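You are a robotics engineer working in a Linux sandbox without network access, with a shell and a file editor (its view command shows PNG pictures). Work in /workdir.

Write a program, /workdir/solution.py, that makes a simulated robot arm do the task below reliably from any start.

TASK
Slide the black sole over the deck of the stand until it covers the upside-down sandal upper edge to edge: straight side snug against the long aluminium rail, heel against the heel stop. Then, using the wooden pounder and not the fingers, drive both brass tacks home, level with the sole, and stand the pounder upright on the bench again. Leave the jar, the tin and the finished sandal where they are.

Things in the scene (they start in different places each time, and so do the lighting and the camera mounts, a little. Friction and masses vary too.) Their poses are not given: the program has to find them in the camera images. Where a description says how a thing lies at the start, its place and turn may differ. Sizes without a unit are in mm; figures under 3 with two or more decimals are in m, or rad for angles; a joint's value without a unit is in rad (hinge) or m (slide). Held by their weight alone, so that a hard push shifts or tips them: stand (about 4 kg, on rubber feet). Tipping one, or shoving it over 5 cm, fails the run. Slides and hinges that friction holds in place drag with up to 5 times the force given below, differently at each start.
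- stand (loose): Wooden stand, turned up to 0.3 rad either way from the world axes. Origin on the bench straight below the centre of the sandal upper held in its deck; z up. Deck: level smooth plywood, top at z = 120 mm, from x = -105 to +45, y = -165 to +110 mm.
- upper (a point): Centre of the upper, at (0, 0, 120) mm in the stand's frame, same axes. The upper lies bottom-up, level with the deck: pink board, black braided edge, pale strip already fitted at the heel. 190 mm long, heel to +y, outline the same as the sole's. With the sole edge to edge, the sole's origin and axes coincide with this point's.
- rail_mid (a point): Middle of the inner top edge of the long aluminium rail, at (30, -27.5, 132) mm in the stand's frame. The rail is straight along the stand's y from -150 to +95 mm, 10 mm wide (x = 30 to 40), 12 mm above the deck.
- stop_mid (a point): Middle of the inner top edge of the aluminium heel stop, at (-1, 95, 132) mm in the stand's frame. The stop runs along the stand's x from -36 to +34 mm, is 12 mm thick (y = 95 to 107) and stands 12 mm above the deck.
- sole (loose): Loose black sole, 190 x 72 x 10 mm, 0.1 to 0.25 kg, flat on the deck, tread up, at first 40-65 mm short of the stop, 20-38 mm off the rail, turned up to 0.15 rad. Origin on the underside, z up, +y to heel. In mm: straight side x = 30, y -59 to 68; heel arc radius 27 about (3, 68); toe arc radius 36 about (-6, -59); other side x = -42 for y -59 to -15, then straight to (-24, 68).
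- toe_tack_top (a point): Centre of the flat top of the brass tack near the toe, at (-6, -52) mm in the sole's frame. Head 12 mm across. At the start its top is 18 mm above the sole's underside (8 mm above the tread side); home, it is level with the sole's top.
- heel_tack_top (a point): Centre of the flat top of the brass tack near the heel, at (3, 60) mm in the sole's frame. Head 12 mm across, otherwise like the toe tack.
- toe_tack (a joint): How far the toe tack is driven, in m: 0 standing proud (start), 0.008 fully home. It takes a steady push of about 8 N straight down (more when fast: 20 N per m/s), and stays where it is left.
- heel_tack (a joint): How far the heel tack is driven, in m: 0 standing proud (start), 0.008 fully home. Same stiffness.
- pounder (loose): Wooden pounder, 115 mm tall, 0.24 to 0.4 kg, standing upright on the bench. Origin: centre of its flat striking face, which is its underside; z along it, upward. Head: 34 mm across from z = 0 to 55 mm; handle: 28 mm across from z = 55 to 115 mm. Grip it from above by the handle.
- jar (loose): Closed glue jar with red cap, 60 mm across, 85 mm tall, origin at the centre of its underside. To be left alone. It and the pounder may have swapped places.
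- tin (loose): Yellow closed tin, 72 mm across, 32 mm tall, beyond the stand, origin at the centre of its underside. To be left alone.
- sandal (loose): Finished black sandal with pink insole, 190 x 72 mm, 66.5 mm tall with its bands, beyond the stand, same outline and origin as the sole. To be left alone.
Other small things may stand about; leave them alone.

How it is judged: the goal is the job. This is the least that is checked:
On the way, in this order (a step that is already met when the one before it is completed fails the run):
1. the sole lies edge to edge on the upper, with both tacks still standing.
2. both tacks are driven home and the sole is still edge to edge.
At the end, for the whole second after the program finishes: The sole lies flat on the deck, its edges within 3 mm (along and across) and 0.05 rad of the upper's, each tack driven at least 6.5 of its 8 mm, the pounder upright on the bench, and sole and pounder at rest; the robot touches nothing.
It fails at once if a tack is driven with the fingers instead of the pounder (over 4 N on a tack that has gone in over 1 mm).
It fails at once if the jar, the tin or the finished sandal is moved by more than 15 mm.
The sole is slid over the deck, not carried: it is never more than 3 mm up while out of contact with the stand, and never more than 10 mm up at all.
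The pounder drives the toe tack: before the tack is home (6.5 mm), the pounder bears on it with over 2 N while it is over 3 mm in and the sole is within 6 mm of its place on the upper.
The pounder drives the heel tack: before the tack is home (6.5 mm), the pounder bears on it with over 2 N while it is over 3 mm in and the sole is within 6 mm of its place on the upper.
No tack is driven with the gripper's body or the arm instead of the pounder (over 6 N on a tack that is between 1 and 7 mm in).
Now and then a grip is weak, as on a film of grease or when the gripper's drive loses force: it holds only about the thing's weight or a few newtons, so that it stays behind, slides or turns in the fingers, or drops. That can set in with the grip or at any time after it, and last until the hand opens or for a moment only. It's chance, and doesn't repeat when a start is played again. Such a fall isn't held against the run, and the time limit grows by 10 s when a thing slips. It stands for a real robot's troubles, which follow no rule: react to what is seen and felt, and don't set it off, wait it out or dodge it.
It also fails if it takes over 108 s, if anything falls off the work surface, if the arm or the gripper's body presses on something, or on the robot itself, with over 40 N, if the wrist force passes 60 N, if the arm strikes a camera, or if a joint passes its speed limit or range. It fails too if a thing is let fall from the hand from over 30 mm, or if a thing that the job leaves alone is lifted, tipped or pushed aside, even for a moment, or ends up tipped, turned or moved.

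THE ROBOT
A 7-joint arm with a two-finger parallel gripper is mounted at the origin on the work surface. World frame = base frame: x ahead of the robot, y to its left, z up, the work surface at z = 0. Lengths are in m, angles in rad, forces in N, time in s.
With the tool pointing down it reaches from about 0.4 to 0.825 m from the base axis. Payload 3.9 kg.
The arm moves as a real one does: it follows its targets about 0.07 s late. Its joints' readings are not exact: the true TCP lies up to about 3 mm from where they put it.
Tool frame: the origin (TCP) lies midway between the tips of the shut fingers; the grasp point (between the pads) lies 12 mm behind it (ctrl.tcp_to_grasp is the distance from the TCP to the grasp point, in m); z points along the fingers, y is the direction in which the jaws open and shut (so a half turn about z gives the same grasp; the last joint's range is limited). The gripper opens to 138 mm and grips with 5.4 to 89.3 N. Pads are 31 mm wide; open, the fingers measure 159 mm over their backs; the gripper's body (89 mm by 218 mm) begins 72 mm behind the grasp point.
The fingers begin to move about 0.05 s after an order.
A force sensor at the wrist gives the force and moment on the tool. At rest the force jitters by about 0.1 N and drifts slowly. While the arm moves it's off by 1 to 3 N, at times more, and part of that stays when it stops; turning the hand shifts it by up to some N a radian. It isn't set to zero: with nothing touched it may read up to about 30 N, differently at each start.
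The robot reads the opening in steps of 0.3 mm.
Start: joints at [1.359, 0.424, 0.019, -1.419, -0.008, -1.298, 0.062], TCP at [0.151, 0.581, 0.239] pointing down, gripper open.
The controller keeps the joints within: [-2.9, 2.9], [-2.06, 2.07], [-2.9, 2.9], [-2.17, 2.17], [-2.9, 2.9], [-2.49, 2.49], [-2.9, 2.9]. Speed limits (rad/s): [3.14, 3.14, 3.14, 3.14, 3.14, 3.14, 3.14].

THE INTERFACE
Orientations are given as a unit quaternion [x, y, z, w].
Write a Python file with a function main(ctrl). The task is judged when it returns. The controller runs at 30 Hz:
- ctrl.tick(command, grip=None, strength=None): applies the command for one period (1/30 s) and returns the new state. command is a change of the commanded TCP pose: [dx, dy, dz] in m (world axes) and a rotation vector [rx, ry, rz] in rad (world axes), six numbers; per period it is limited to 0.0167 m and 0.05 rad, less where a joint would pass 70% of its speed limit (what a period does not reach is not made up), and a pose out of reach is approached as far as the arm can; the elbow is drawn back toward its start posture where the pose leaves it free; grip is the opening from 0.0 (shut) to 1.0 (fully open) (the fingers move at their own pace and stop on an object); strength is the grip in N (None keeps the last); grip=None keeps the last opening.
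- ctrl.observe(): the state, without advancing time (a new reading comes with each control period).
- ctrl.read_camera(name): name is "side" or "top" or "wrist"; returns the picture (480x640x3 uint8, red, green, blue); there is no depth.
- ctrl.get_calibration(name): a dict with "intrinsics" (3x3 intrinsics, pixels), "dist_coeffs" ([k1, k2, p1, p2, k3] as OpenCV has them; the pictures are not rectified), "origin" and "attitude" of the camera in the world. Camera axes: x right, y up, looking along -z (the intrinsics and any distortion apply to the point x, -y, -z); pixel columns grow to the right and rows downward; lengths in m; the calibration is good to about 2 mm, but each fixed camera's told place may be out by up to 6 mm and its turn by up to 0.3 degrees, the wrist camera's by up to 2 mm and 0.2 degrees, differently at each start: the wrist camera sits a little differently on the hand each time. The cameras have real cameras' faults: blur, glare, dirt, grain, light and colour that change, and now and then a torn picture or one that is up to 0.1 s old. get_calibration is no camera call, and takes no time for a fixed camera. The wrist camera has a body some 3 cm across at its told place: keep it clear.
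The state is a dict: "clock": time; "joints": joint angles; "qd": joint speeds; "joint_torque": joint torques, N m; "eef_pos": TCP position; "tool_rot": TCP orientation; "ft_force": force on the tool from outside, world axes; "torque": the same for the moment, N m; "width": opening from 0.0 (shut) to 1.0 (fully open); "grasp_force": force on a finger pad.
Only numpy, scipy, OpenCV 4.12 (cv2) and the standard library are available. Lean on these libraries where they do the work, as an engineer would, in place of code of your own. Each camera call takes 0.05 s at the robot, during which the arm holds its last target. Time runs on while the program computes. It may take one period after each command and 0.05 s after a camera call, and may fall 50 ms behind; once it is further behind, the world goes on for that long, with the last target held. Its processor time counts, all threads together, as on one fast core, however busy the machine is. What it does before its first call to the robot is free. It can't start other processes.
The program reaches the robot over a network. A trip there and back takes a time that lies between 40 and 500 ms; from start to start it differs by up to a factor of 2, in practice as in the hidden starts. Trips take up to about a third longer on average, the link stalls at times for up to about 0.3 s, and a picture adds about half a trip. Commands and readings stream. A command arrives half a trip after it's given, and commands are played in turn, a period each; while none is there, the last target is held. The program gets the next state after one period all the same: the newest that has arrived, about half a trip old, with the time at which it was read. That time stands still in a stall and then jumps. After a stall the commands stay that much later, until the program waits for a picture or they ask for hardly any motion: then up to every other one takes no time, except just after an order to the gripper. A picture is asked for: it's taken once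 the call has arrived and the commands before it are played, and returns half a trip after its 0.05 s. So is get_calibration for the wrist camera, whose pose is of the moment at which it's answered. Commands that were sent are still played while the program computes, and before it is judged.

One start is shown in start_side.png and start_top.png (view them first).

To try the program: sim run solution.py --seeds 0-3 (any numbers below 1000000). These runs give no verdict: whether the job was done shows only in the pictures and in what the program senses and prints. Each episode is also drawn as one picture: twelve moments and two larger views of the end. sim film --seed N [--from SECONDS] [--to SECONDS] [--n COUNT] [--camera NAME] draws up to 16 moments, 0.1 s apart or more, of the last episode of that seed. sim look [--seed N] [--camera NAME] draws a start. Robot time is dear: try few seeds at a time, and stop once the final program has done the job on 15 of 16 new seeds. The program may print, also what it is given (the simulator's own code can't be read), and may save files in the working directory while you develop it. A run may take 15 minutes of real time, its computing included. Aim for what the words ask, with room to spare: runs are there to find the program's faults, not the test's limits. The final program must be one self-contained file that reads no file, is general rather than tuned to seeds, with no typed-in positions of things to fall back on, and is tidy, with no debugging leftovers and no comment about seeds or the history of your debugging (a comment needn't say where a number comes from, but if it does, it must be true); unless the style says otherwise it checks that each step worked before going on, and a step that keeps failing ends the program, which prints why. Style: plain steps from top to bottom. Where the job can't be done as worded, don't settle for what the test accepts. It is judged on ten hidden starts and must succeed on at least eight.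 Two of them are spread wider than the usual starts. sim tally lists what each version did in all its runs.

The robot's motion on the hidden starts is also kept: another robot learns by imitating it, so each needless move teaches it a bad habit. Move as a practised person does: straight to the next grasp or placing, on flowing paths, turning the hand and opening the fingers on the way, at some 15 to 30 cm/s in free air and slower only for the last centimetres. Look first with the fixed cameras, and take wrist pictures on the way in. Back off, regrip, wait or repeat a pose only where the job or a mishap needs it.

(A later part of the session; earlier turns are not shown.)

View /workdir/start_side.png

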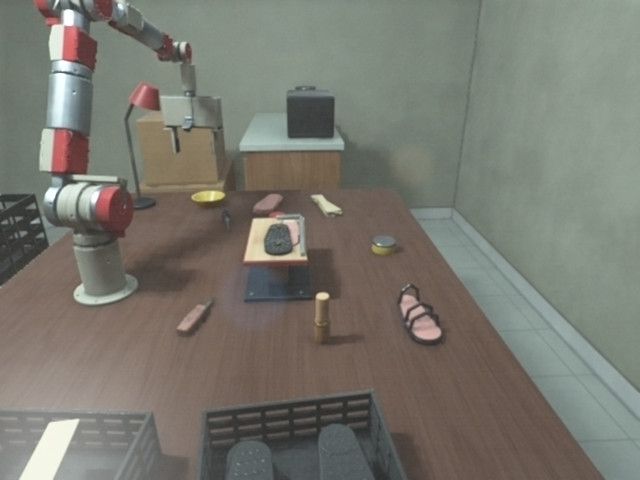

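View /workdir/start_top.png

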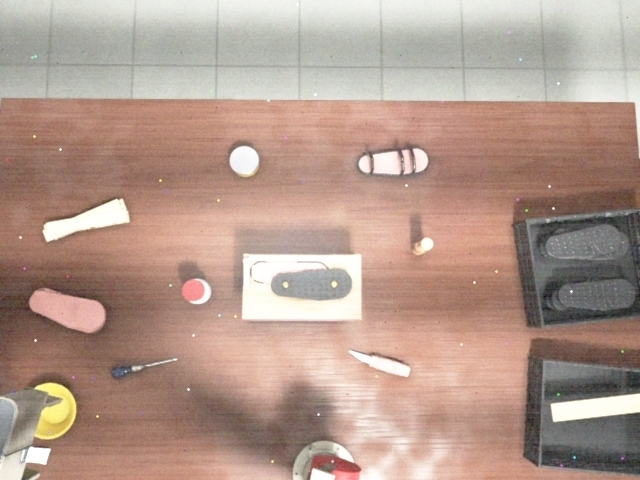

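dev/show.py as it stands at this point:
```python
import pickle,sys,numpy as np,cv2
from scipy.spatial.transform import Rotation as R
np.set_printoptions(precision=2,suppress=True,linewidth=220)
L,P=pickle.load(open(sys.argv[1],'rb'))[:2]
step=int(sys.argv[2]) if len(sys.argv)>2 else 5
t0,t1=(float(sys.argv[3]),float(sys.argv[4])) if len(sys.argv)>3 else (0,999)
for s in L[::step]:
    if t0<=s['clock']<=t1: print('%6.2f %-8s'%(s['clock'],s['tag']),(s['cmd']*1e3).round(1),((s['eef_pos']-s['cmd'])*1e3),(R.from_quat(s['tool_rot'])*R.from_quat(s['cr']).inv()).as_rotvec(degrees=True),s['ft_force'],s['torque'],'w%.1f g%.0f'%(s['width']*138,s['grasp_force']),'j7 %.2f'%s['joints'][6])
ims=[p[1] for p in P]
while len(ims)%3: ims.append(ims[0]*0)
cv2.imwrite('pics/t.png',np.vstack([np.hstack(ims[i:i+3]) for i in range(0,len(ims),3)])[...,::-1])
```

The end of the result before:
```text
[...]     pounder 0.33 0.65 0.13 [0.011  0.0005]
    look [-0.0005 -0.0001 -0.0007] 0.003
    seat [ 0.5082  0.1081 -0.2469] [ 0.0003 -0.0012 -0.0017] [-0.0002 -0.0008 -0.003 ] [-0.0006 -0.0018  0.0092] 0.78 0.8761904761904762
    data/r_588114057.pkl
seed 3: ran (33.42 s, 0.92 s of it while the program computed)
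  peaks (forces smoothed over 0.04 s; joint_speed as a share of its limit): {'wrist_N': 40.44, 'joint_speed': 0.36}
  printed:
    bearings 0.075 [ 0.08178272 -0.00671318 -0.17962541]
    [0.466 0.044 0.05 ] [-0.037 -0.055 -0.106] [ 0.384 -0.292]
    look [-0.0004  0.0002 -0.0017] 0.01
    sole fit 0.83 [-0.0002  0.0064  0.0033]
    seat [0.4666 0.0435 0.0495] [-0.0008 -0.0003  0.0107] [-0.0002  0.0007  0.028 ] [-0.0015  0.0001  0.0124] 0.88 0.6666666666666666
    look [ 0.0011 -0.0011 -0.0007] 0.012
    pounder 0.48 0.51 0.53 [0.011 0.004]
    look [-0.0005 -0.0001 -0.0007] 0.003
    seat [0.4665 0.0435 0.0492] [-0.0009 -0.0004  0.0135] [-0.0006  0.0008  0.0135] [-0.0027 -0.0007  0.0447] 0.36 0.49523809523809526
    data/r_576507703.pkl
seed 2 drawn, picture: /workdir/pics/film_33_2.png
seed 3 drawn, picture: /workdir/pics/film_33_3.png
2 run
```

```bash
cd /workdir; python3 dev/show.py data/r_588114057.pkl 6 5 18;echo;  python3 dev/show.py data/r_576507703.pkl 5 5 34
```

View /workdir/pics/t.png

View /workdir/pics/film_33_2.png

```text
  5.04 turn_sole [464.6 121.4 171.8] [ 4.67  1.03 42.72] [-0.   -0.    0.46] [ 0.05 -1.2  -7.86] [ 0.04  0.09 -0.03] w84.2 g0 j7 -1.36
  5.28 turn_sole [462.9 121.  149.6] [ 8.14  2.   55.17] [ 0.11 -0.46  0.56] [ 0.47 -0.98 -6.85] [ 0.06  0.07 -0.02] w83.9 g0 j7 -1.36
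  5.47 turn_sole [462.7 120.9 138.4] [ 3.38 -0.36 37.47] [-0.16 -0.12  0.27] [ 0.1  -1.79 -8.32] [ 0.04  0.1  -0.02] w83.9 g0 j7 -1.36
  5.67 turn_sole [462.7 120.9 129.3] [ 1.   -0.56 22.42] [-0.12 -0.06 -0.02] [ 0.25 -1.53 -8.63] [ 0.05  0.1  -0.02] w83.9 g0 j7 -1.36
  5.83 turn_sole [462.7 120.9 124.6] [ 0.35 -0.38 16.96] [-0.05 -0.05 -0.11] [ 0.08 -0.99 -7.58] [ 0.05  0.1  -0.02] w83.9 g0 j7 -1.36
  6.08 turn_sole [462.7 120.9 124. ] [-0.14 -0.27  5.7 ] [-0.01 -0.01 -0.16] [-0.5  -1.28 -7.34] [ 0.04  0.1  -0.03] w83.9 g0 j7 -1.36
  6.28 turn_sole [462.7 120.9 124. ] [-0.39 -0.08  0.25] [ 0.02  0.01 -0.18] [-0.   -1.47 -8.13] [ 0.04  0.1  -0.02] w83.9 g0 j7 -1.35
  6.47 turn_sole [462.7 120.9 124. ] [-0.5   0.35 -0.64] [ 0.1   0.04 -0.24] [ 0.13 -1.28 -7.77] [ 0.05  0.1  -0.02] w83.9 g0 j7 -1.35
  6.67 turn_sole [462.7 120.9 124. ] [-0.43  0.33 -0.93] [ 0.06  0.05 -0.2 ] [-0.53 -1.27 -6.62] [ 0.1   0.15 -0.03] w72.0 g20 j7 -1.35
  6.88 turn_sole [463.3 120.8 124. ] [-1.1   0.46 -0.97] [-0.03  0.09  0.75] [-0.43 -1.24 -3.23] [ 0.08  0.11 -0.03] w72.0 g20 j7 -1.35
  7.03 turn_sole [467.6 119.8 124. ] [-5.35  1.45 -1.03] [-0.06  0.12  7.63] [-0.79 -1.09 -0.51] [ 0.05  0.08 -0.04] w72.0 g20 j7 -1.35
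  7.26 turn_sole [471.8 117.8 124. ] [-9.54  3.49 -1.04] [-0.07  0.16 20.35] [-0.8  -1.6   0.85] [0.03 0.01 0.13] w72.0 g20 j7 -1.34
  7.47 turn_sole [471.6 114.8 124. ] [-8.01  5.93 -1.03] [-0.08  0.1  28.07] [ 0.01 -1.99  1.17] [0.07 0.16 0.13] w72.0 g20 j7 -1.24
  7.68 turn_sole [470.  110.3 124. ] [-2.19  8.76 -1.05] [-0.06  0.11 28.92] [ 0.65 -2.5   0.72] [0.14 0.2  0.1 ] w72.0 g20 j7 -1.04
  7.88 turn_sole [466.1 104.7 124. ] [ 1.67 11.11 -1.08] [-0.05  0.14 28.88] [-0.29 -2.84  0.88] [0.21 0.2  0.08] w72.0 g20 j7 -0.83
  8.07 turn_sole [461.2  98.  124. ] [ 4.79 13.72 -1.09] [-0.01  0.19 29.43] [-0.58 -1.08  1.06] [0.31 0.17 0.07] w72.0 g20 j7 -0.62
  8.27 turn_sole [457.1  90.4 124. ] [ 6.37 17.04 -0.83] [ 0.03  0.23 29.96] [ -0.67  -1.24 -10.35] [ 0.11  0.01 -0.  ] w72.0 g20 j7 -0.42
  8.45 turn_sole [454.   82.1 124. ] [ 8.21 20.5  -0.25] [-0.   -0.21 31.16] [ 0.65 -2.58 -9.7 ] [0.12 0.02 0.01] w72.0 g20 j7 -0.22
  8.68 turn_sole [452.3  73.8 124. ] [ 4.94 19.97 -0.21] [ 0.01 -0.21 28.86] [ 0.03 -0.97 -9.52] [ 0.12 -0.03  0.  ] w72.0 g20 j7 0.03
  8.88 turn_sole [451.8  65.8 124. ] [ 2.33 20.02 -0.42] [-0.   -0.17 29.44] [-0.26 -1.96 -9.91] [ 0.1  -0.03  0.02] w72.0 g20 j7 0.22
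  9.06 turn_sole [452.8  58.7 124. ] [-0.36 19.48 -0.46] [-0.   -0.18 30.59] [-0.35 -2.07 -8.74] [ 0.1  -0.04  0.02] w72.0 g20 j7 0.41
  9.23 turn_sole [454.6  53.  124. ] [-2.68 18.06 -0.7 ] [-0.02 -0.21 32.31] [ 0.22 -0.53 -9.96] [ 0.09 -0.04  0.03] w72.0 g20 j7 0.59
  9.48 turn_sole [455.1  49.5 124. ] [-5.95 14.36 -1.15] [ 0.17  0.12 29.16] [-1.77  2.28  3.38] [ 0.88 -0.24  0.16] w72.0 g20 j7 0.85
  9.62 turn_sole [454.2  48.4 124. ] [-4.91 11.33 -1.09] [ 0.23  0.24 33.48] [-2.54  0.64  3.84] [ 0.72 -0.13  0.2 ] w72.0 g20 j7 0.99
  9.88 turn_sole [452.5  48.8 124. ] [-1.57  5.16 -1.11] [ 0.17  0.21 24.34] [-1.38  0.89  3.04] [ 0.46 -0.32  0.18] w72.0 g20 j7 1.28
 10.07 turn_sole [451.7  49.2 124. ] [-0.29  3.12 -1.23] [ 0.08  0.02 13.62] [-1.36 -0.21  3.42] [ 0.25 -0.31  0.16] w72.0 g20 j7 1.49
 10.25 turn_sole [451.7  49.2 124. ] [-0.14  3.08 -1.25] [ 0.   -0.14  4.67] [-0.96 -1.93 -1.68] [-0.02 -0.2   0.12] w72.0 g20 j7 1.64
 10.47 main     [451.7  49.2 124. ] [ 0.07  3.05 -1.23] [-0.11 -0.02  0.75] [-1.31 -0.59 -0.46] [ 0.02 -0.18  0.13] w72.0 g20 j7 1.72
 10.65 main     [451.7  49.2 126.8] [-0.44  3.01 -5.43] [-0.16  0.08  0.29] [-0.04 -0.88 -8.91] [-0.01 -0.06  0.03] w79.6 g0 j7 1.74
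 10.88 main     [451.4  49.2 145.4] [ -0.54   1.11 -22.96] [-0.08  0.1  -0.54] [-0.57 -1.33 -7.73] [-0.02 -0.1   0.03] w83.9 g0 j7 1.76
 11.07 main     [449.1  49.9 168.7] [  2.76  -0.85 -43.59] [-0.04 -0.1  -6.44] [ 0.14 -1.14 -7.69] [-0.02 -0.1   0.03] w83.9 g0 j7 1.78
 11.22 main     [444.1  51.4 178.9] [  1.92  -3.65 -45.98] [ -0.16   0.55 -18.72] [-0.65 -1.01 -8.63] [-0.04 -0.08  0.03] w83.9 g0 j7 1.79
 11.43 main     [438.5  53.  185.5] [ 11.6   -4.49 -23.59] [  0.05  -0.18 -29.04] [ 1.13 -0.15 -6.2 ] [-0.01 -0.15  0.03] w83.9 g0 j7 1.78
 11.68 main     [432.9  54.7 192. ] [ 12.63  -3.67 -12.21] [  0.11  -0.19 -28.78] [-1.04 -1.51 -8.42] [ 0.01 -0.08  0.02] w83.9 g0 j7 1.58
 11.86 main     [427.3  56.3 198.6] [ 17.01  -3.29 -11.28] [  0.29  -0.64 -30.47] [ 0.38 -1.96 -7.72] [ 0.03 -0.12  0.02] w83.9 g0 j7 1.40
 12.08 main     [421.7  58.  205.2] [ 16.12  -3.07 -10.37] [  0.29  -0.63 -28.65] [-0.06 -0.38 -8.  ] [ 0.05 -0.08  0.02] w83.9 g0 j7 1.16
 12.28 main     [416.4  59.5 211.3] [ 15.89  -2.99 -10.12] [  0.3   -0.63 -28.14] [ 0.28 -2.51 -7.59] [ 0.07 -0.07  0.02] w83.9 g0 j7 0.95
 12.47 main     [413.7  60.3 214.6] [13.02 -2.16 -6.73] [  0.27  -0.65 -21.12] [-0.29 -2.33 -7.74] [ 0.1  -0.06  0.02] w83.9 g0 j7 0.73
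 12.67 main     [413.3  60.4 215. ] [ 8.23 -0.74 -1.07] [ 0.21 -0.69 -9.46] [-0.13 -1.68 -7.42] [ 0.11 -0.03  0.02] w83.9 g0 j7 0.53
 12.88 main     [413.3  60.4 215. ] [4.29 0.12 2.87] [ 0.15 -0.61 -1.48] [-0.52 -0.61 -7.34] [ 0.12 -0.02  0.01] w83.9 g0 j7 0.40
 13.59 push_sole [413.   60.4 213.6] [ 0.07 -0.14  1.43] [ 0.02 -0.07 -0.17] [-0.68 -1.71 -7.97] [ 0.12 -0.04  0.01] w83.9 g0 j7 0.38
 13.81 push_sole [408.7  59.5 194.1] [ 4.24  0.75 20.8 ] [ 0.03 -0.05 -0.74] [-0.23 -1.35 -7.45] [ 0.1  -0.05  0.01] w95.1 g0 j7 0.38
 14.01 push_sole [401.5  58.  159.6] [10.24  1.91 48.74] [ 0.07 -0.25 -1.51] [-0.77 -2.11 -6.08] [ 0.12 -0.04  0.01] w108.5 g0 j7 0.37
 14.18 push_sole [399.1  57.5 138.4] [ 7.73  0.41 45.17] [-0.1  -0.28 -1.04] [ 0.35 -1.35 -7.09] [ 0.12 -0.03  0.01] w108.8 g0 j7 0.36
 14.39 push_sole [399.   57.5 126.9] [ 0.64 -1.21 22.87] [-0.16 -0.12 -0.22] [-0.16 -2.13 -8.98] [ 0.12 -0.01  0.  ] w108.8 g0 j7 0.34
 14.57 push_sole [399.   57.5 124. ] [-0.17 -0.84 10.79] [-0.08 -0.09 -0.12] [-0.64 -0.84 -7.53] [ 0.12 -0.04  0.  ] w108.8 g0 j7 0.33
 14.78 push_sole [399.1  57.5 124. ] [-0.42 -0.44  0.75] [-0.03 -0.02 -0.15] [-0.5  -1.17 -8.21] [ 0.12 -0.03  0.  ] w108.8 g0 j7 0.33
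 15.01 push_sole [404.   58.9 124. ] [-5.16 -1.57 -0.33] [-0.01 -0.03 -0.14] [-0.22 -1.28 -7.8 ] [ 0.12 -0.04  0.01] w108.8 g0 j7 0.33
 15.14 push_sole [415.9  63.3 124. ] [-17.18  -5.93  -0.75] [-0.01  0.02  0.21] [-0.03 -1.07 -7.39] [ 0.13 -0.05 -0.  ] w108.8 g0 j7 0.33
 15.40 push_sole [430.5  69.6 124. ] [-23.86  -9.64  -2.2 ] [-0.07  0.32  0.92] [-0.43 -1.49 -6.98] [ 0.11 -0.04  0.01] w108.8 g0 j7 0.33
 15.60 push_sole [443.1  75.9 124. ] [-22.44 -10.35  -1.45] [-0.07  0.36  0.54] [-2.62 -2.35 -7.58] [0.06 0.21 0.01] w108.8 g0 j7 0.35
 15.78 push_sole [448.2  81.7 124. ] [-12.93  -9.94  -0.92] [-0.02  0.09  0.13] [ 0.24 -0.8  -8.01] [ 0.11 -0.   -0.  ] w108.8 g0 j7 0.36
 15.97 push_sole [452.3  87.4 124. ] [ -8.07 -11.46  -0.62] [-0.01  0.06 -0.32] [ 0.22 -2.15 -8.06] [0.07 0.03 0.  ] w108.8 g0 j7 0.37
 16.21 push_sole [454.8  91.1 124. ] [ -7.1  -11.35  -0.97] [-0.06  0.34 -0.91] [-4.69 -4.03 -5.7 ] [-0.39  0.93 -0.21] w108.8 g2 j7 0.39
 16.39 push_sole [455.   91.2 124. ] [-5.42 -4.95 -1.16] [-0.04  0.53 -0.81] [-7.93 -3.66 -2.74] [-0.48  1.6  -0.35] w108.8 g4 j7 0.40
 16.60 push_sole [455.   91.2 124. ] [-5.07 -3.76 -1.24] [-0.07  0.66 -0.88] [-9.14 -3.99 -1.91] [-0.64  1.84 -0.3 ] w108.8 g5 j7 0.40
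 16.79 fetch_pounde [454.9  91.1 124. ] [-4.97 -3.65 -1.24] [-0.07  0.66 -0.9 ] [-8.95 -4.07 -2.  ] [-0.66  1.84 -0.28] w108.8 g5 j7 0.40
 16.98 fetch_pounde [451.9  88.6 124. ] [-2.05 -1.07 -1.24] [-0.09  0.66 -0.89] [-9.35 -3.87 -1.97] [-0.62  1.86 -0.29] w108.8 g5 j7 0.41
 17.19 fetch_pounde [445.7  83.1 127.9] [ 4.22  4.41 -5.15] [-0.1   0.66 -0.89] [-9.37 -4.13 -1.66] [-0.62  1.88 -0.3 ] w108.8 g5 j7 0.41
 17.39 fetch_pounde [443.3  80.4 154.1] [  6.64   7.03 -31.38] [-0.06  0.68 -0.89] [-9.84 -3.3  -1.72] [-0.51  2.   -0.29] w108.8 g5 j7 0.41
 17.58 fetch_pounde [448.   62.9 180.8] [  0.8   23.94 -55.61] [ 0.16  0.16 -0.25] [-1.19 -1.72 -9.99] [ 0.1   0.26 -0.06] w108.8 g1 j7 0.39
 17.78 fetch_pounde [461.3  14.5 185. ] [-21.49  67.66 -37.91] [0.   0.53 0.07] [-4.2  -1.78 -9.31] [0.07 0.26 0.  ] w108.8 g0 j7 0.39
 18.00 fetch_pounde [476.1 -39.5 185. ] [-28.62 110.18  -7.  ] [ 0.15 -0.13  0.96] [-0.67 -1.02 -6.48] [ 0.16 -0.03  0.01] w108.8 g0 j7 0.35

  5.02 push_sole [380.4 -45.1 181.9] [ 6.46 -0.48 32.19] [-0.01 -0.23 -0.23] [2.29 0.37 0.28] [ 0.01 -0.01  0.01] w108.8 g0 j7 -0.11
  5.18 push_sole [377.1 -44.9 154.4] [ 7.81 -1.32 43.18] [-0.07 -0.56 -0.16] [ 1.78 -0.44 -0.51] [ 0.   -0.01  0.01] w108.8 g0 j7 -0.12
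  5.36 push_sole [376.1 -44.8 138.1] [ 3.95 -0.77 28.78] [-0.04 -0.4  -0.08] [ 2.94  0.46 -1.06] [ 0.02 -0.02  0.01] w108.8 g0 j7 -0.14
  5.48 push_sole [376.1 -44.8 128. ] [ 2.31 -0.56 22.28] [-0.04 -0.35 -0.04] [ 1.89  0.27 -1.49] [ 0.   -0.02  0.01] w108.8 g0 j7 -0.15
  5.66 push_sole [376.1 -44.8 124.2] [ 1.27 -0.27 10.69] [-0.   -0.25 -0.08] [ 2.13  0.19 -1.08] [ 0.01 -0.03  0.  ] w108.8 g0 j7 -0.17
  5.87 push_sole [376.1 -44.8 124. ] [ 0.12 -0.28  1.01] [-0.01 -0.06 -0.14] [ 2.35  0.57 -1.57] [ 0.   -0.04  0.  ] w108.8 g0 j7 -0.18
  6.03 push_sole [377.3 -44.  124. ] [-1.34 -1.04 -0.18] [-0.01 -0.04 -0.15] [ 2.23  0.41 -1.08] [ 0.01 -0.03  0.01] w108.8 g0 j7 -0.18
  6.19 push_sole [383.3 -39.9 124. ] [-7.31 -5.12 -0.36] [-0.   -0.02 -0.29] [ 2.51  0.37 -0.87] [ 0.   -0.04  0.01] w108.8 g0 j7 -0.18
  6.36 push_sole [391.3 -31.4 124. ] [-15.57 -11.88  -2.51] [ 0.01  0.29 -1.3 ] [ 2.13  0.57 -1.89] [-0.01 -0.03  0.  ] w108.8 g0 j7 -0.18
  6.53 push_sole [399.8 -21.2 124. ] [-14.92 -16.46  -1.97] [-0.03  0.15 -2.37] [ 1.56 -0.24 -1.57] [-0.19  0.03 -0.01] w108.8 g1 j7 -0.17
  6.69 push_sole [408.2 -10.9 124. ] [-14.1  -16.55  -1.26] [-0.01  0.07 -2.43] [ 1.85  0.86 -1.98] [-0.05  0.01  0.01] w108.8 g0 j7 -0.17
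  6.87 push_sole [416.5  -0.7 124. ] [-13.28 -15.15  -0.81] [ 0.    0.1  -2.25] [ 2.21 -0.08 -2.27] [-0.05  0.01 -0.01] w108.8 g0 j7 -0.17
  7.01 push_sole [421.5   7.  124. ] [-11.04 -13.95  -0.68] [ 0.01  0.12 -1.68] [ 2.73 -0.28 -1.9 ] [-0.05  0.04 -0.  ] w108.8 g0 j7 -0.17
  7.20 push_sole [423.4  12.7 124. ] [-4.12 -8.57 -0.56] [ 0.03  0.02 -0.32] [ 2.32 -0.01 -1.76] [-0.04 -0.02 -0.01] w108.8 g0 j7 -0.17
  7.32 push_sole [425.3  18.2 124. ] [-3.72 -9.38 -0.56] [ 0.08  0.01 -0.19] [ 1.77 -0.25 -1.67] [-0.07 -0.   -0.01] w108.8 g0 j7 -0.16
  7.53 push_sole [426.5  22.  124. ] [-4.25 -8.33 -0.78] [-0.04  0.19 -0.32] [-0.18 -3.08 -1.12] [-0.61  0.5  -0.14] w108.8 g2 j7 -0.15
  7.70 push_sole [426.7  22.5 124. ] [-4.26 -8.51 -0.83] [-0.44  0.35 -0.33] [-2.59 -4.8  -2.02] [-0.91  0.98 -0.1 ] w108.8 g4 j7 -0.13
  7.87 push_sole [426.7  22.5 124. ] [-4.22 -8.33 -0.74] [-0.53  0.4  -0.57] [-2.98 -4.96 -1.66] [-0.88  1.1  -0.07] w108.8 g4 j7 -0.13
  8.03 fetch_pounde [426.7  22.5 124. ] [-4.2  -8.28 -0.81] [-0.59  0.44 -0.56] [-3.65 -5.24 -0.16] [-0.91  1.23 -0.09] w108.8 g4 j7 -0.12
  8.18 fetch_pounde [426.3  21.9 124. ] [-3.79 -7.66 -0.98] [-0.62  0.5  -0.55] [-4.23 -5.74  0.93] [-0.92  1.36 -0.1 ] w108.8 g5 j7 -0.12
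  8.35 fetch_pounde [423.9  17.9 124. ] [-1.3  -3.7  -1.15] [-0.64  0.56 -0.54] [-4.87 -5.17  2.64] [-0.89  1.49 -0.11] w108.8 g5 j7 -0.12
  8.52 fetch_pounde [420.2  12.  127.9] [ 2.44  2.18 -5.19] [-0.61  0.61 -0.53] [-6.09 -2.73  5.48] [-0.41  1.72 -0.05] w108.8 g6 j7 -0.12
  8.68 fetch_pounde [418.5   9.1 148.3] [  4.17   4.95 -25.42] [-0.47  0.54 -0.4 ] [-4.   -3.14 -2.04] [-0.8   1.31 -0.34] w108.8 g4 j7 -0.12
  8.85 fetch_pounde [418.2   0.6 174.8] [  3.45  13.12 -45.89] [-0.06  0.17  0.04] [ 2.05 -0.99 -3.48] [-0.27  0.02 -0.04] w108.8 g1 j7 -0.13
  9.01 fetch_pounde [416.4 -32.3 184.6] [  1.11  44.66 -34.15] [0.11 0.34 0.3 ] [ 2.03  0.04 -1.49] [ 0.03  0.07 -0.01] w108.8 g0 j7 -0.12
  9.19 fetch_pounde [410.6 -78.1 185. ] [ 8.76 82.36 -8.31] [ 0.31 -0.04  1.25] [2.63 3.54 0.32] [ 0.32 -0.03  0.01] w108.8 g0 j7 -0.15
  9.33 fetch_pounde [ 403.5 -124.2  185. ] [15.78 93.64 -2.36] [ 0.07 -0.33  1.12] [ 2.13 -0.34 -0.96] [ 0.08 -0.08  0.  ] w108.8 g0 j7 -0.22
  9.53 fetch_pounde [ 397.9 -170.5  185. ] [14.03 82.34  0.21] [-0.09 -0.52  1.07] [ 1.65 -0.11  0.37] [ 0.01 -0.01  0.01] w108.8 g0 j7 -0.36
  9.69 fetch_pounde [ 392.6 -216.9  185. ] [13.37 84.65  0.51] [-0.11 -0.53  1.07] [ 2.09 -0.76 -0.3 ] [ 0.01 -0.02  0.01] w108.8 g0 j7 -0.48
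  9.85 fetch_pounde [ 387.5 -261.4  185. ] [13.9  84.9   0.53] [-0.16 -0.52  1.08] [ 2.82 -0.72 -0.52] [ 0.02 -0.02  0.01] w108.8 g0 j7 -0.59
 10.02 fetch_pounde [ 384.5 -287.8  185. ] [11.01 62.98  0.77] [-0.28 -0.49  0.85] [ 1.94  1.33 -2.55] [ 0.02 -0.04  0.  ] w108.8 g0 j7 -0.70
 10.20 fetch_pounde [ 384. -292.  185.] [ 3.   15.84  0.91] [-0.5  -0.45  0.02] [ 0.99 -2.41 -0.87] [-0.26  0.03 -0.01] w108.8 g0 j7 -0.80
 10.93 attempt  [ 384. -292.  185.] [ 0.26 -0.23 -0.45] [-0.01 -0.04 -0.12] [ 2.31  0.27 -1.11] [ 0.01 -0.04  0.01] w108.8 g0 j7 -0.82
 11.43 fetch_pounde [ 384.  -292.   184.9] [ 1.01 -1.15 -0.27] [-0.05  0.   -0.15] [ 2.19  0.19 -1.42] [-0.   -0.04  0.  ] w60.2 g0 j7 -0.82
 11.59 fetch_pounde [ 386.1 -291.2  175.5] [-1.3  -1.71  9.67] [-0.06 -0.05 -0.15] [ 2.09  0.31 -1.07] [ 0.02 -0.04  0.  ] w59.9 g0 j7 -0.81
 11.76 fetch_pounde [ 392.2 -289.   146.6] [-7.33 -2.97 34.81] [-0.02 -0.13 -0.18] [ 2.1   0.34 -1.15] [ 0.01 -0.02  0.01] w59.9 g0 j7 -0.81
 11.93 fetch_pounde [ 394.9 -288.   119.7] [-5.91 -2.57 39.7 ] [-0.17 -0.13 -0.05] [ 2.78  0.67 -0.41] [ 0.02 -0.02  0.  ] w59.9 g0 j7 -0.81
 12.09 fetch_pounde [ 395.  -288.    96.3] [-0.18 -1.15 36.76] [-0.29 -0.28  0.05] [ 2.94  0.4  -2.06] [ 0.02 -0.05  0.01] w59.9 g0 j7 -0.80
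 12.25 fetch_pounde [ 395.  -288.    74.5] [ 1.71  0.33 35.57] [-0.3  -0.29  0.17] [2.01 0.43 0.07] [ 0.02 -0.04  0.  ] w59.9 g0 j7 -0.81
 12.43 fetch_pounde [ 395.  -288.    66.2] [ 2.28  0.79 19.66] [-0.29 -0.29  0.25] [ 2.56  0.23 -1.98] [ 0.01 -0.04  0.  ] w59.9 g0 j7 -0.81
 12.59 fetch_pounde [ 395. -288.   66.] [1.29 0.87 3.47] [-0.15 -0.15  0.13] [ 1.96  0.79 -2.76] [ 0.02 -0.03  0.01] w59.9 g0 j7 -0.82
 12.72 fetch_pounde [ 395. -288.   66.] [0.88 0.38 0.76] [-0.05 -0.16 -0.01] [ 2.32  0.38 -1.19] [-0.   -0.03 -0.  ] w59.9 g0 j7 -0.82
 12.93 fetch_pounde [ 395. -288.   66.] [-0.    0.4  -0.21] [ 0.07 -0.05 -0.27] [2.84 0.52 1.97] [ 0.13 -0.17  0.01] w27.0 g80 j7 -0.81
 13.09 drive_tack [ 395.  -288.    69.4] [ 0.19  0.59 -3.68] [ 0.04  0.08 -0.13] [2.04 0.49 5.62] [-0.06  0.04 -0.02] w27.0 g80 j7 -0.80
 13.25 drive_tack [ 395.  -288.    95.4] [  0.16   0.57 -29.78] [ 0.07  0.17 -0.1 ] [ 2.56  0.9  10.21] [ 0.04 -0.03 -0.02] w27.0 g80 j7 -0.80
 13.43 drive_tack [ 395. -288.  132.] [ -7.08   5.27 -57.81] [ 0.68  1.03 -0.22] [ 0.95 -0.06 -5.78] [ 0.01 -0.05  0.01] w27.0 g80 j7 -0.79
 13.57 drive_tack [ 395.  -288.   168.7] [ -6.49   3.26 -63.49] [ 0.52  0.8  -0.35] [ 0.96  0.03 -6.39] [ 0.01 -0.08  0.01] w27.0 g80 j7 -0.78
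 13.72 drive_tack [ 395.1 -287.5  205. ] [ -6.55   1.83 -66.57] [ 0.48  0.75 -0.45] [ 1.16  0.02 -5.27] [ 0.01 -0.05  0.  ] w27.0 g80 j7 -0.76
 13.93 drive_tack [ 398.  -271.3  227.1] [ -8.17 -13.82 -44.96] [ 0.49  0.72 -0.33] [ 2.24  0.55 -4.92] [-0.   -0.11  0.01] w27.0 g80 j7 -0.74
 14.08 drive_tack [ 405.  -232.4  229. ] [-15.18 -51.07 -16.72] [ 0.35  0.58 -0.8 ] [ 1.4  -0.08 -2.11] [-0.09 -0.19  0.01] w27.0 g80 j7 -0.72
 14.26 drive_tack [ 412.3 -191.4  229. ] [-19.33 -68.83  -2.34] [-0.25  0.54 -1.11] [-0.06 -2.09 -2.88] [-0.34  0.16  0.01] w27.0 g80 j7 -0.65
 14.42 drive_tack [ 419.7 -150.4  229. ] [-11.22 -59.91  -3.14] [ 0.17  0.29 -0.2 ] [ 2.41  1.19 -3.51] [-0.06 -0.09  0.01] w27.0 g80 j7 -0.55
 14.57 drive_tack [ 427.  -109.4  229. ] [-12.65 -63.85  -2.85] [ 0.14  0.31 -0.44] [ 2.07 -0.87 -4.11] [-0.02 -0.05 -0.  ] w27.0 g80 j7 -0.46
 14.73 drive_tack [434.3 -68.3 229. ] [-13.69 -68.66  -2.74] [ 0.08  0.31 -0.78] [ 1.43  0.1  -3.24] [-0.11 -0.06  0.01] w27.0 g80 j7 -0.36
 14.91 drive_tack [441.7 -27.3 229. ] [-12.69 -66.    -2.69] [ 0.1   0.3  -0.72] [ 1.78 -0.45 -4.53] [ 0.02 -0.09  0.  ] w27.0 g80 j7 -0.26
 14.93 drive_tack [449.   13.7 229. ] [ -18.89 -100.87   -2.68] [ 0.09  0.3  -0.72] [ 1.08 -0.3  -3.69] [ 0.02 -0.09  0.01] w27.0 g80 j7 -0.24
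 15.26 drive_tack [456.4  54.7 229. ] [-17.48 -92.06  -2.61] [ 0.04  0.32 -0.03] [ 0.96  0.18 -4.68] [-0.01 -0.03 -0.  ] w27.0 g80 j7 -0.13
 15.43 drive_tack [463.3  93.5 228.3] [ -22.97 -105.9    -2.2 ] [-0.18  0.52 -1.39] [ 1.89  5.86 -5.17] [ 0.82 -0.03 -0.01] w27.0 g80 j7 -0.05
 15.54 drive_tack [466.2 109.5 220.2] [-19.16 -81.59   6.23] [0.07 0.18 0.12] [ 3.22  4.51 -3.96] [ 0.5  -0.04  0.02] w27.0 g80 j7 0.02
 15.76 drive_tack [466.3 109.9 210.5] [ -9.41 -35.15  15.9 ] [-0.06  0.18 -0.72] [ 2.51 -0.26 -4.48] [ 0.01 -0.1   0.  ] w27.0 g80 j7 0.14
 15.93 drive_tack [466.3 109.9 209. ] [-6.31 -1.97 12.98] [0.08 0.32 0.02] [ 0.05  7.31 -4.16] [ 0.99  0.22 -0.01] w27.0 g80 j7 0.19
 16.09 drive_tack [466.3 109.9 209. ] [1.75 0.5  5.94] [ 0.1  -0.33 -0.13] [ 2.34  0.54 -4.46] [ 0.05 -0.18  0.  ] w27.0 g80 j7 0.20
 16.26 drive_tack [466.3 109.9 209. ] [ 1.24 -0.7   1.  ] [-0.04 -0.19 -0.23] [ 2.28  0.15 -3.86] [-0.   -0.06  0.01] w27.0 g80 j7 0.20
 16.43 drive_tack [466.3 109.9 209. ] [ 0.67 -0.78  0.27] [-0.07 -0.13 -0.18] [ 1.65  0.04 -4.29] [ 0.02 -0.06 -0.  ] w27.0 g80 j7 0.20
 16.59 drive_tack [466.3 109.9 207.4] [-0.11 -0.41  1.31] [-0.04 -0.04 -0.16] [ 2.    0.42 -4.05] [ 0.02 -0.07  0.01] w27.0 g80 j7 0.20
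 16.74 drive_tack [466.3 109.9 205.4] [-0.64 -0.38  2.9 ] [-0.03  0.02 -0.15] [ 2.24  0.07 -4.18] [ 0.02 -0.07  0.  ] w27.0 g80 j7 0.19
 16.93 drive_tack [466.3 109.9 203.4] [-0.57 -0.29  4.07] [-0.02  0.02 -0.16] [ 2.07  0.92 -4.15] [ 0.01 -0.09  0.  ] w27.0 g80 j7 0.19
 17.07 drive_tack [466.3 109.9 201.4] [0.37 0.04 4.95] [ 0.02 -0.08 -0.16] [ 2.24  0.52 -3.94] [ 0.01 -0.08  0.01] w27.0 g80 j7 0.19
 17.24 drive_tack [466.3 109.9 199.4] [-0.21 -0.13  4.67] [ 0.01 -0.01 -0.16] [ 1.87  0.46 -1.31] [ 0.09 -0.03  0.01] w27.0 g80 j7 0.19
 17.40 drive_tack [466.3 109.9 197.4] [-0.26 -0.08  6.54] [-0.04 -0.02 -0.11] [1.84 0.62 6.81] [0.06 0.02 0.  ] w27.0 g80 j7 0.19
 17.57 drive_tack [466.3 109.9 195.6] [-0.27 -0.05  6.7 ] [-0.05 -0.03 -0.09] [1.8  0.68 7.99] [ 0.03  0.02 -0.  ] w27.0 g80 j7 0.19
 17.76 drive_tack [466.3 109.9 193.6] [-0.28 -0.06  6.51] [-0.05 -0.03 -0.09] [2.55 0.61 8.08] [0.04 0.03 0.  ] w27.0 g80 j7 0.19
 17.91 drive_tack [466.3 109.9 191.6] [-0.3  -0.06  6.72] [-0.05 -0.03 -0.09] [1.63 0.6  7.54] [0.03 0.02 0.  ] w27.0 g80 j7 0.18
 18.08 drive_tack [466.3 109.9 189.6] [-0.28 -0.08  6.79] [-0.05 -0.03 -0.09] [1.97 0.37 8.12] [ 0.02  0.03 -0.  ] w27.0 g80 j7 0.18
 18.26 drive_tack [466.3 109.9 188.7] [-0.16  0.07  7.23] [-0.1  -0.07 -0.08] [ 0.59  0.06 18.04] [-0.19  0.58 -0.01] w27.0 g80 j7 0.18
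 18.43 drive_tack [466.3 109.9 188.5] [-0.06  0.17  7.24] [-0.13 -0.13 -0.06] [-1.46 -0.23 27.51] [-0.23  1.18 -0.02] w27.0 g80 j7 0.18
 18.58 drive_tack [466.3 109.9 188.4] [0.05 0.2  7.29] [-0.12 -0.17 -0.05] [-2.5  -0.31 33.56] [-0.17  1.61 -0.03] w27.0 g80 j7 0.18
 18.76 drive_tack [466.3 109.9 188.4] [0.02 0.23 7.27] [-0.12 -0.19 -0.04] [-2.38  0.32 34.39] [-0.14  1.6  -0.03] w27.0 g80 j7 0.18
 18.92 drive_tack [466.3 109.9 188.4] [0.02 0.21 7.28] [-0.12 -0.21 -0.04] [-2.51  0.19 36.13] [-0.1   1.6  -0.04] w27.0 g80 j7 0.18
 19.09 drive_tack [466.3 109.9 188.4] [-0.01  0.21  7.29] [-0.12 -0.23 -0.03] [-2.21  0.43 36.88] [-0.05  1.57 -0.03] w27.0 g80 j7 0.18
 19.23 drive_tack [466.3 109.9 188.4] [-0.02  0.2   7.29] [-0.13 -0.24 -0.02] [-2.27  0.63 37.48] [-0.02  1.55 -0.04] w27.0 g80 j7 0.18
 19.40 drive_tack [466.3 109.9 188.4] [-0.05  0.21  7.29] [-0.13 -0.26 -0.02] [-1.82  0.56 38.36] [ 0.02  1.52 -0.04] w27.0 g80 j7 0.18
 19.57 drive_tack [466.3 109.9 188.4] [-0.04  0.17  7.28] [-0.13 -0.26 -0.02] [-1.86  0.73 38.52] [ 0.02  1.51 -0.04] w27.0 g80 j7 0.18
 19.73 drive_tack [466.3 109.9 188.4] [-0.03  0.2   7.3 ] [-0.13 -0.27 -0.01] [-1.87  0.78 38.69] [ 0.03  1.52 -0.04] w27.0 g80 j7 0.18
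 19.89 drive_tack [466.3 109.9 189.8] [-0.04  0.19  5.82] [-0.12 -0.26 -0.02] [-1.83  0.51 38.72] [ 0.03  1.52 -0.05] w27.0 g80 j7 0.18
 20.09 drive_tack [466.2 108.9 209.9] [ -0.03   1.26 -14.25] [-0.12 -0.26 -0.02] [-1.98  0.9  39.03] [ 0.02  1.53 -0.05] w27.0 g80 j7 0.17
 20.21 drive_tack [465.6  88.3 228. ] [  0.62  21.82 -32.33] [-0.12 -0.27 -0.02] [-1.94  0.74 38.86] [ 0.03  1.53 -0.04] w27.0 g80 j7 0.17
 20.40 drive_tack [464.4  47.8 229. ] [  1.56  62.28 -33.02] [-0.14 -0.1  -0.03] [ 2.91 -0.59  5.11] [-0.35 -0.11  0.01] w27.0 g80 j7 0.17
 20.59 drive_tack [463.3  10.  227.8] [ -3.92  92.4  -12.3 ] [-0.15  1.03  0.3 ] [ 1.32  4.03 -2.56] [ 0.36  0.06 -0.01] w27.0 g80 j7 0.15
 20.74 drive_tack [462.9  -2.3 218.5] [-1.02 71.85  4.61] [-0.15  0.67  0.17] [ 0.06 -0.89 -4.06] [ 0.02 -0.01  0.  ] w27.0 g80 j7 0.08
 20.91 drive_tack [462.9  -2.4 209.9] [ 2.42 30.57 15.51] [-0.08  0.11  0.03] [ 4.19  0.4  -2.71] [ 0.01 -0.28  0.  ] w27.0 g80 j7 -0.01
 21.07 drive_tack [462.9  -2.4 209. ] [-0.08 -7.14 13.64] [-0.32 -0.02 -1.2 ] [ 1.45 -3.2  -3.39] [-0.35 -0.05 -0.  ] w27.0 g80 j7 -0.07
 21.21 drive_tack [462.9  -2.4 209. ] [-2.88 -3.56  5.68] [-0.01  0.29 -0.45] [ 2.02 -2.48 -4.93] [-0.4   0.1   0.02] w27.0 g80 j7 -0.08
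 21.38 drive_tack [462.9  -2.4 209. ] [0.8  3.87 0.25] [ 0.16 -0.24  0.28] [ 1.7  -0.29 -4.49] [-0.09 -0.03  0.01] w27.0 g80 j7 -0.08
 21.58 drive_tack [462.9  -2.4 209. ] [-0.31 -2.19 -0.11] [ 0.07 -0.06 -0.4 ] [ 2.24 -0.42 -3.69] [-0.08 -0.06 -0.01] w27.0 g80 j7 -0.08
 21.74 drive_tack [462.9  -2.4 207. ] [ 0.9  -0.04  1.84] [ 0.09 -0.21 -0.19] [ 3.11  0.27 -4.01] [ 0.01 -0.15  0.01] w27.0 g80 j7 -0.08
 21.93 drive_tack [462.9  -2.4 205. ] [0.93 0.13 3.75] [ 0.04 -0.2  -0.14] [ 2.62  0.49 -3.65] [ 0.02 -0.12  0.  ] w27.0 g80 j7 -0.08
 22.08 drive_tack [462.9  -2.4 203. ] [-0.67 -0.04  4.24] [ 0.01  0.03 -0.15] [ 2.6   0.18 -4.43] [ 0.01 -0.1   0.01] w27.0 g80 j7 -0.08
 22.23 drive_tack [462.9  -2.4 201. ] [-0.73 -0.11  4.44] [ 0.01  0.05 -0.15] [ 2.36  0.21 -3.95] [ 0.01 -0.1   0.  ] w27.0 g80 j7 -0.08
 22.43 drive_tack [462.9  -2.4 199. ] [-0.64 -0.16  4.99] [-0.01  0.05 -0.14] [1.88 0.69 1.35] [ 0.1  -0.01 -0.  ] w27.0 g80 j7 -0.08
 22.58 drive_tack [462.9  -2.4 197. ] [-0.71 -0.09  6.54] [-0.06  0.06 -0.05] [1.65 0.2  8.44] [0.02 0.1  0.  ] w27.0 g80 j7 -0.08
 22.75 drive_tack [462.9  -2.4 195. ] [-0.71 -0.1   6.57] [-0.06  0.05 -0.07] [2.01 0.75 8.12] [ 0.06  0.1  -0.  ] w27.0 g80 j7 -0.08
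 22.92 drive_tack [462.9  -2.4 193. ] [-0.69 -0.1   6.58] [-0.06  0.05 -0.07] [1.63 0.79 8.36] [0.06 0.12 0.  ] w27.0 g80 j7 -0.08
 23.09 drive_tack [462.9  -2.4 191. ] [-0.68 -0.11  6.46] [-0.06  0.05 -0.07] [1.81 0.54 7.91] [ 0.05  0.11 -0.  ] w27.0 g80 j7 -0.08
 23.26 drive_tack [462.9  -2.4 189. ] [-0.63 -0.09  6.95] [-0.06  0.04 -0.09] [ 1.07  0.88 12.59] [ 0.07  0.34 -0.01] w27.0 g80 j7 -0.08
 23.43 drive_tack [462.9  -2.4 188.6] [-0.54  0.08  7.25] [-0.15  0.02 -0.06] [-0.82  0.51 22.11] [-0.03  0.95 -0.  ] w27.0 g80 j7 -0.07
 23.57 drive_tack [462.9  -2.4 188.5] [-0.44  0.13  7.24] [-0.23 -0.01 -0.04] [-2.41  1.28 30.34] [ 0.17  1.47 -0.03] w27.0 g80 j7 -0.07
 23.73 drive_tack [462.9  -2.4 188.4] [-0.19  0.29  7.28] [-0.43 -0.06  0.26] [-3.59  1.52 35.79] [ 0.34  1.81 -0.02] w27.0 g80 j7 -0.07
 23.93 drive_tack [462.9  -2.4 188.4] [-0.17  0.31  7.27] [-0.43 -0.04  0.26] [-4.18  1.86 37.  ] [ 0.35  1.9  -0.01] w27.0 g80 j7 -0.07
 24.09 drive_tack [462.9  -2.4 188.4] [-0.15  0.31  7.27] [-0.45 -0.04  0.27] [-4.24  1.61 37.51] [ 0.41  1.95 -0.03] w27.0 g80 j7 -0.07
 24.25 drive_tack [462.9  -2.4 188.4] [-0.13  0.29  7.27] [-0.45 -0.04  0.27] [-4.33  1.67 37.77] [ 0.41  1.98 -0.03] w27.0 g80 j7 -0.07
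 24.43 drive_tack [462.9  -2.4 188.4] [-0.12  0.28  7.28] [-0.45 -0.03  0.27] [-4.64  1.71 38.32] [ 0.42  2.02 -0.03] w27.0 g80 j7 -0.07
 24.55 drive_tack [462.9  -2.4 188.4] [-0.1   0.32  7.31] [-0.45 -0.03  0.27] [-4.61  1.74 38.4 ] [ 0.43  2.04 -0.03] w27.0 g80 j7 -0.07
 24.75 drive_tack [462.9  -2.4 188.4] [-0.09  0.29  7.3 ] [-0.45 -0.02  0.27] [-4.66  1.82 39.13] [ 0.43  2.07 -0.02] w27.0 g80 j7 -0.07
 24.92 drive_tack [462.9  -2.4 188.4] [-0.08  0.31  7.28] [-0.46 -0.02  0.27] [-4.76  1.85 39.45] [ 0.44  2.1  -0.03] w27.0 g80 j7 -0.07
 25.09 main     [462.9  -2.4 191.4] [-0.06  0.3   4.21] [-0.46 -0.02  0.27] [-4.82  1.77 39.79] [ 0.45  2.13 -0.02] w27.0 g80 j7 -0.07
 25.26 main     [462.6  -3.7 214. ] [  0.26   1.65 -18.36] [-0.46 -0.01  0.27] [-4.85  1.61 39.92] [ 0.47  2.17 -0.03] w27.0 g80 j7 -0.07
 25.40 main     [457.4 -25.5 229.3] [  3.8   24.51 -32.79] [-0.08  0.24  0.23] [ 5.9   3.54 -7.07] [ 0.46 -0.55  0.01] w27.0 g80 j7 -0.08
 25.58 main     [448.  -65.2 230. ] [  8.09  57.9  -11.93] [0.01 0.84 0.57] [ 1.03  5.01 -2.42] [ 0.47 -0.03 -0.01] w27.0 g80 j7 -0.09
 25.76 main     [ 438.3 -105.8  230. ] [10.68 57.56 -5.43] [-0.17  0.72  0.36] [ 1.28  1.28 -3.44] [-0.   -0.02  0.  ] w27.0 g80 j7 -0.18
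 25.91 main     [ 428.7 -146.3  230. ] [15.37 60.96 -4.18] [-0.19  0.25  0.32] [ 4.03 -0.48 -2.14] [ 0.   -0.19  0.01] w27.0 g80 j7 -0.27
 26.09 main     [ 419.1 -186.8  230. ] [11.88 57.31 -3.7 ] [-0.13  0.25  0.14] [ 1.71  2.11 -5.03] [ 0.  -0.1  0. ] w27.0 g80 j7 -0.37
 26.23 main     [ 409.4 -227.4  230. ] [11.65 65.35 -4.15] [0.   0.47 0.19] [ 2.44  1.05 -3.8 ] [ 0.03 -0.07  0.01] w27.0 g80 j7 -0.46
 26.42 main     [ 400.  -266.8  229. ] [12.15 60.55 -3.03] [-0.02  0.29  0.25] [ 3.75  0.61 -5.35] [ 0.02 -0.08  0.  ] w27.0 g80 j7 -0.56
 26.58 main     [ 395.3 -286.9  210.5] [ 7.71 40.31 15.25] [0.01 0.3  0.23] [ 1.5  -0.24 -3.29] [-0.   -0.07  0.01] w27.0 g80 j7 -0.66
 26.73 main     [ 395.  -288.   174.8] [-1.97  8.   44.81] [-0.01  0.34 -0.43] [ 1.48 -1.64 -3.08] [-0.09 -0.05 -0.  ] w27.0 g80 j7 -0.72
 26.92 main     [ 395.  -288.   138.1] [-4.02 -7.54 53.16] [-0.5  -0.03 -0.86] [ 0.97 -0.78 -5.25] [-0.15  0.09  0.  ] w27.0 g80 j7 -0.75
 27.08 main     [ 395.  -288.   103.3] [ 2.44  2.88 50.55] [-0.01  0.03  0.32] [ 4.09  2.49 -4.27] [ 0.29 -0.27 -0.01] w27.0 g80 j7 -0.76
 27.25 main     [ 395. -288.   84.] [ 1.03 -2.05 33.48] [-0.29 -0.11 -0.09] [ 2.1   1.76 -5.51] [ 0.  -0.1  0. ] w27.0 g80 j7 -0.77
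 27.42 main     [ 395.  -288.    74.3] [-0.95 -3.46 15.78] [-0.23  0.   -0.34] [ 2.33  0.35 -5.56] [-0.03 -0.03  0.  ] w27.0 g80 j7 -0.77
 27.57 main     [ 395.  -288.    70.1] [-0.14 -2.17  8.98] [-0.15 -0.07 -0.25] [ 2.55  0.06 -5.46] [ 0.01 -0.08  0.  ] w27.0 g80 j7 -0.78
 27.76 main     [ 395.  -288.    69.6] [-0.27 -0.82  1.  ] [-0.04 -0.02 -0.18] [ 2.21 -0.19 -4.64] [ 0.01 -0.07  0.  ] w27.0 g80 j7 -0.78
 27.93 main     [ 395.  -288.    67.9] [ 0.12 -0.14  1.68] [ 0.03 -0.07 -0.16] [ 2.75 -0.11 -4.54] [ 0.01 -0.09 -0.  ] w27.0 g80 j7 -0.78
 28.09 main     [ 395.  -288.    66.9] [0.23 0.2  1.24] [ 0.05 -0.1  -0.21] [ 2.37  0.07 -4.38] [ 0.01 -0.08  0.  ] w27.0 g80 j7 -0.77
 28.26 main     [ 395.  -288.    65.4] [-0.09 -0.06  1.67] [ 0.02 -0.05 -0.18] [ 2.11  0.1  -4.26] [ 0.01 -0.08  0.  ] w27.0 g80 j7 -0.77
 28.41 main     [ 395. -288.   64.] [-0.16 -0.16  1.84] [ 0.02 -0.02 -0.17] [ 2.67  0.55 -1.04] [ 0.1  -0.02 -0.  ] w27.0 g80 j7 -0.77
 28.58 main     [ 395.  -288.    63.9] [-0.15 -0.1   1.8 ] [ 0.01  0.04 -0.16] [2.36 0.7  6.77] [-0.01  0.01 -0.  ] w27.0 g80 j7 -0.77
 28.76 main     [ 395.  -288.    63.8] [-0.08 -0.05  1.82] [-0.    0.09 -0.18] [ 1.51  1.32 13.13] [ 0.09  0.26 -0.01] w27.0 g80 j7 -0.76
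 28.92 main     [ 395.  -288.    63.8] [-0.05 -0.04  1.8 ] [-0.    0.12 -0.17] [ 0.91  1.36 15.72] [ 0.18  0.39 -0.02] w27.0 g80 j7 -0.76
 29.08 main     [ 395.  -288.    63.8] [ 0.   -0.03  1.8 ] [-0.    0.15 -0.15] [ 0.85  1.92 18.9 ] [ 0.28  0.52 -0.03] w27.0 g80 j7 -0.76
 29.23 main     [ 395.  -288.    63.8] [ 0.04 -0.04  1.82] [-0.    0.18 -0.14] [ 0.28  2.33 21.26] [ 0.36  0.63 -0.04] w27.0 g80 j7 -0.76
 29.43 main     [ 395.  -288.    63.8] [0.13 0.02 1.75] [-0.03  0.23 -0.06] [-1.86  2.12 14.94] [ 0.46  0.66 -0.05] w27.4 g8 j7 -0.76
 29.59 main     [ 395.  -288.    63.8] [-0.63  2.41 -1.81] [0.18 0.29 0.07] [ 2.29  0.25 -2.8 ] [ 0.01 -0.03 -0.  ] w56.5 g0 j7 -0.76
 29.73 main     [ 395.  -288.    63.8] [ 0.22  1.53 -2.04] [ 0.1   0.1  -0.03] [ 2.34  0.79 -2.59] [ 0.03 -0.04  0.01] w59.9 g0 j7 -0.76
 29.92 main     [ 395.  -288.    66.5] [ 0.58 -0.48 -4.26] [-0.06 -0.04 -0.12] [2.9  0.1  0.29] [ 0.01 -0.04  0.01] w59.9 g0 j7 -0.76
 30.07 main     [ 395.  -288.    81.6] [  0.    -0.65 -19.62] [-0.02  0.03 -0.18] [ 2.68  0.17 -2.04] [-0.01 -0.07  0.  ] w59.9 g0 j7 -0.75
 30.23 main     [ 395.  -288.   110.5] [ -3.36   1.37 -43.33] [ 0.2   0.34 -0.21] [ 2.65 -0.44 -1.3 ] [-0.01 -0.08  0.01] w59.9 g0 j7 -0.75
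 30.41 main     [ 395.  -288.   143.5] [ -5.88   2.65 -52.17] [ 0.44  0.6  -0.27] [ 1.94 -1.16 -2.12] [ 0.   -0.05  0.01] w59.9 g0 j7 -0.74
 30.58 main     [ 395.  -288.   170.7] [ -4.14   0.98 -45.23] [ 0.21  0.27 -0.32] [ 2.76 -0.63 -1.01] [ 0.02 -0.03  0.01] w59.9 g0 j7 -0.73
 30.76 main     [ 395.  -288.   183.2] [ -4.24   0.3  -25.03] [ 0.14  0.22 -0.37] [ 2.32 -0.79 -0.7 ] [-0.01 -0.03  0.  ] w59.9 g0 j7 -0.73
 30.89 main     [ 395. -288.  185.] [-3.36  0.83 -9.97] [ 0.13  0.17 -0.26] [ 3.05 -0.02 -0.4 ] [ 0.01 -0.02  0.  ] w59.9 g0 j7 -0.72
 31.07 main     [ 395. -288.  185.] [-1.51  0.63 -1.72] [ 0.07  0.09 -0.17] [ 2.84  0.16 -0.88] [ 0.01 -0.06  0.01] w59.9 g0 j7 -0.72
```

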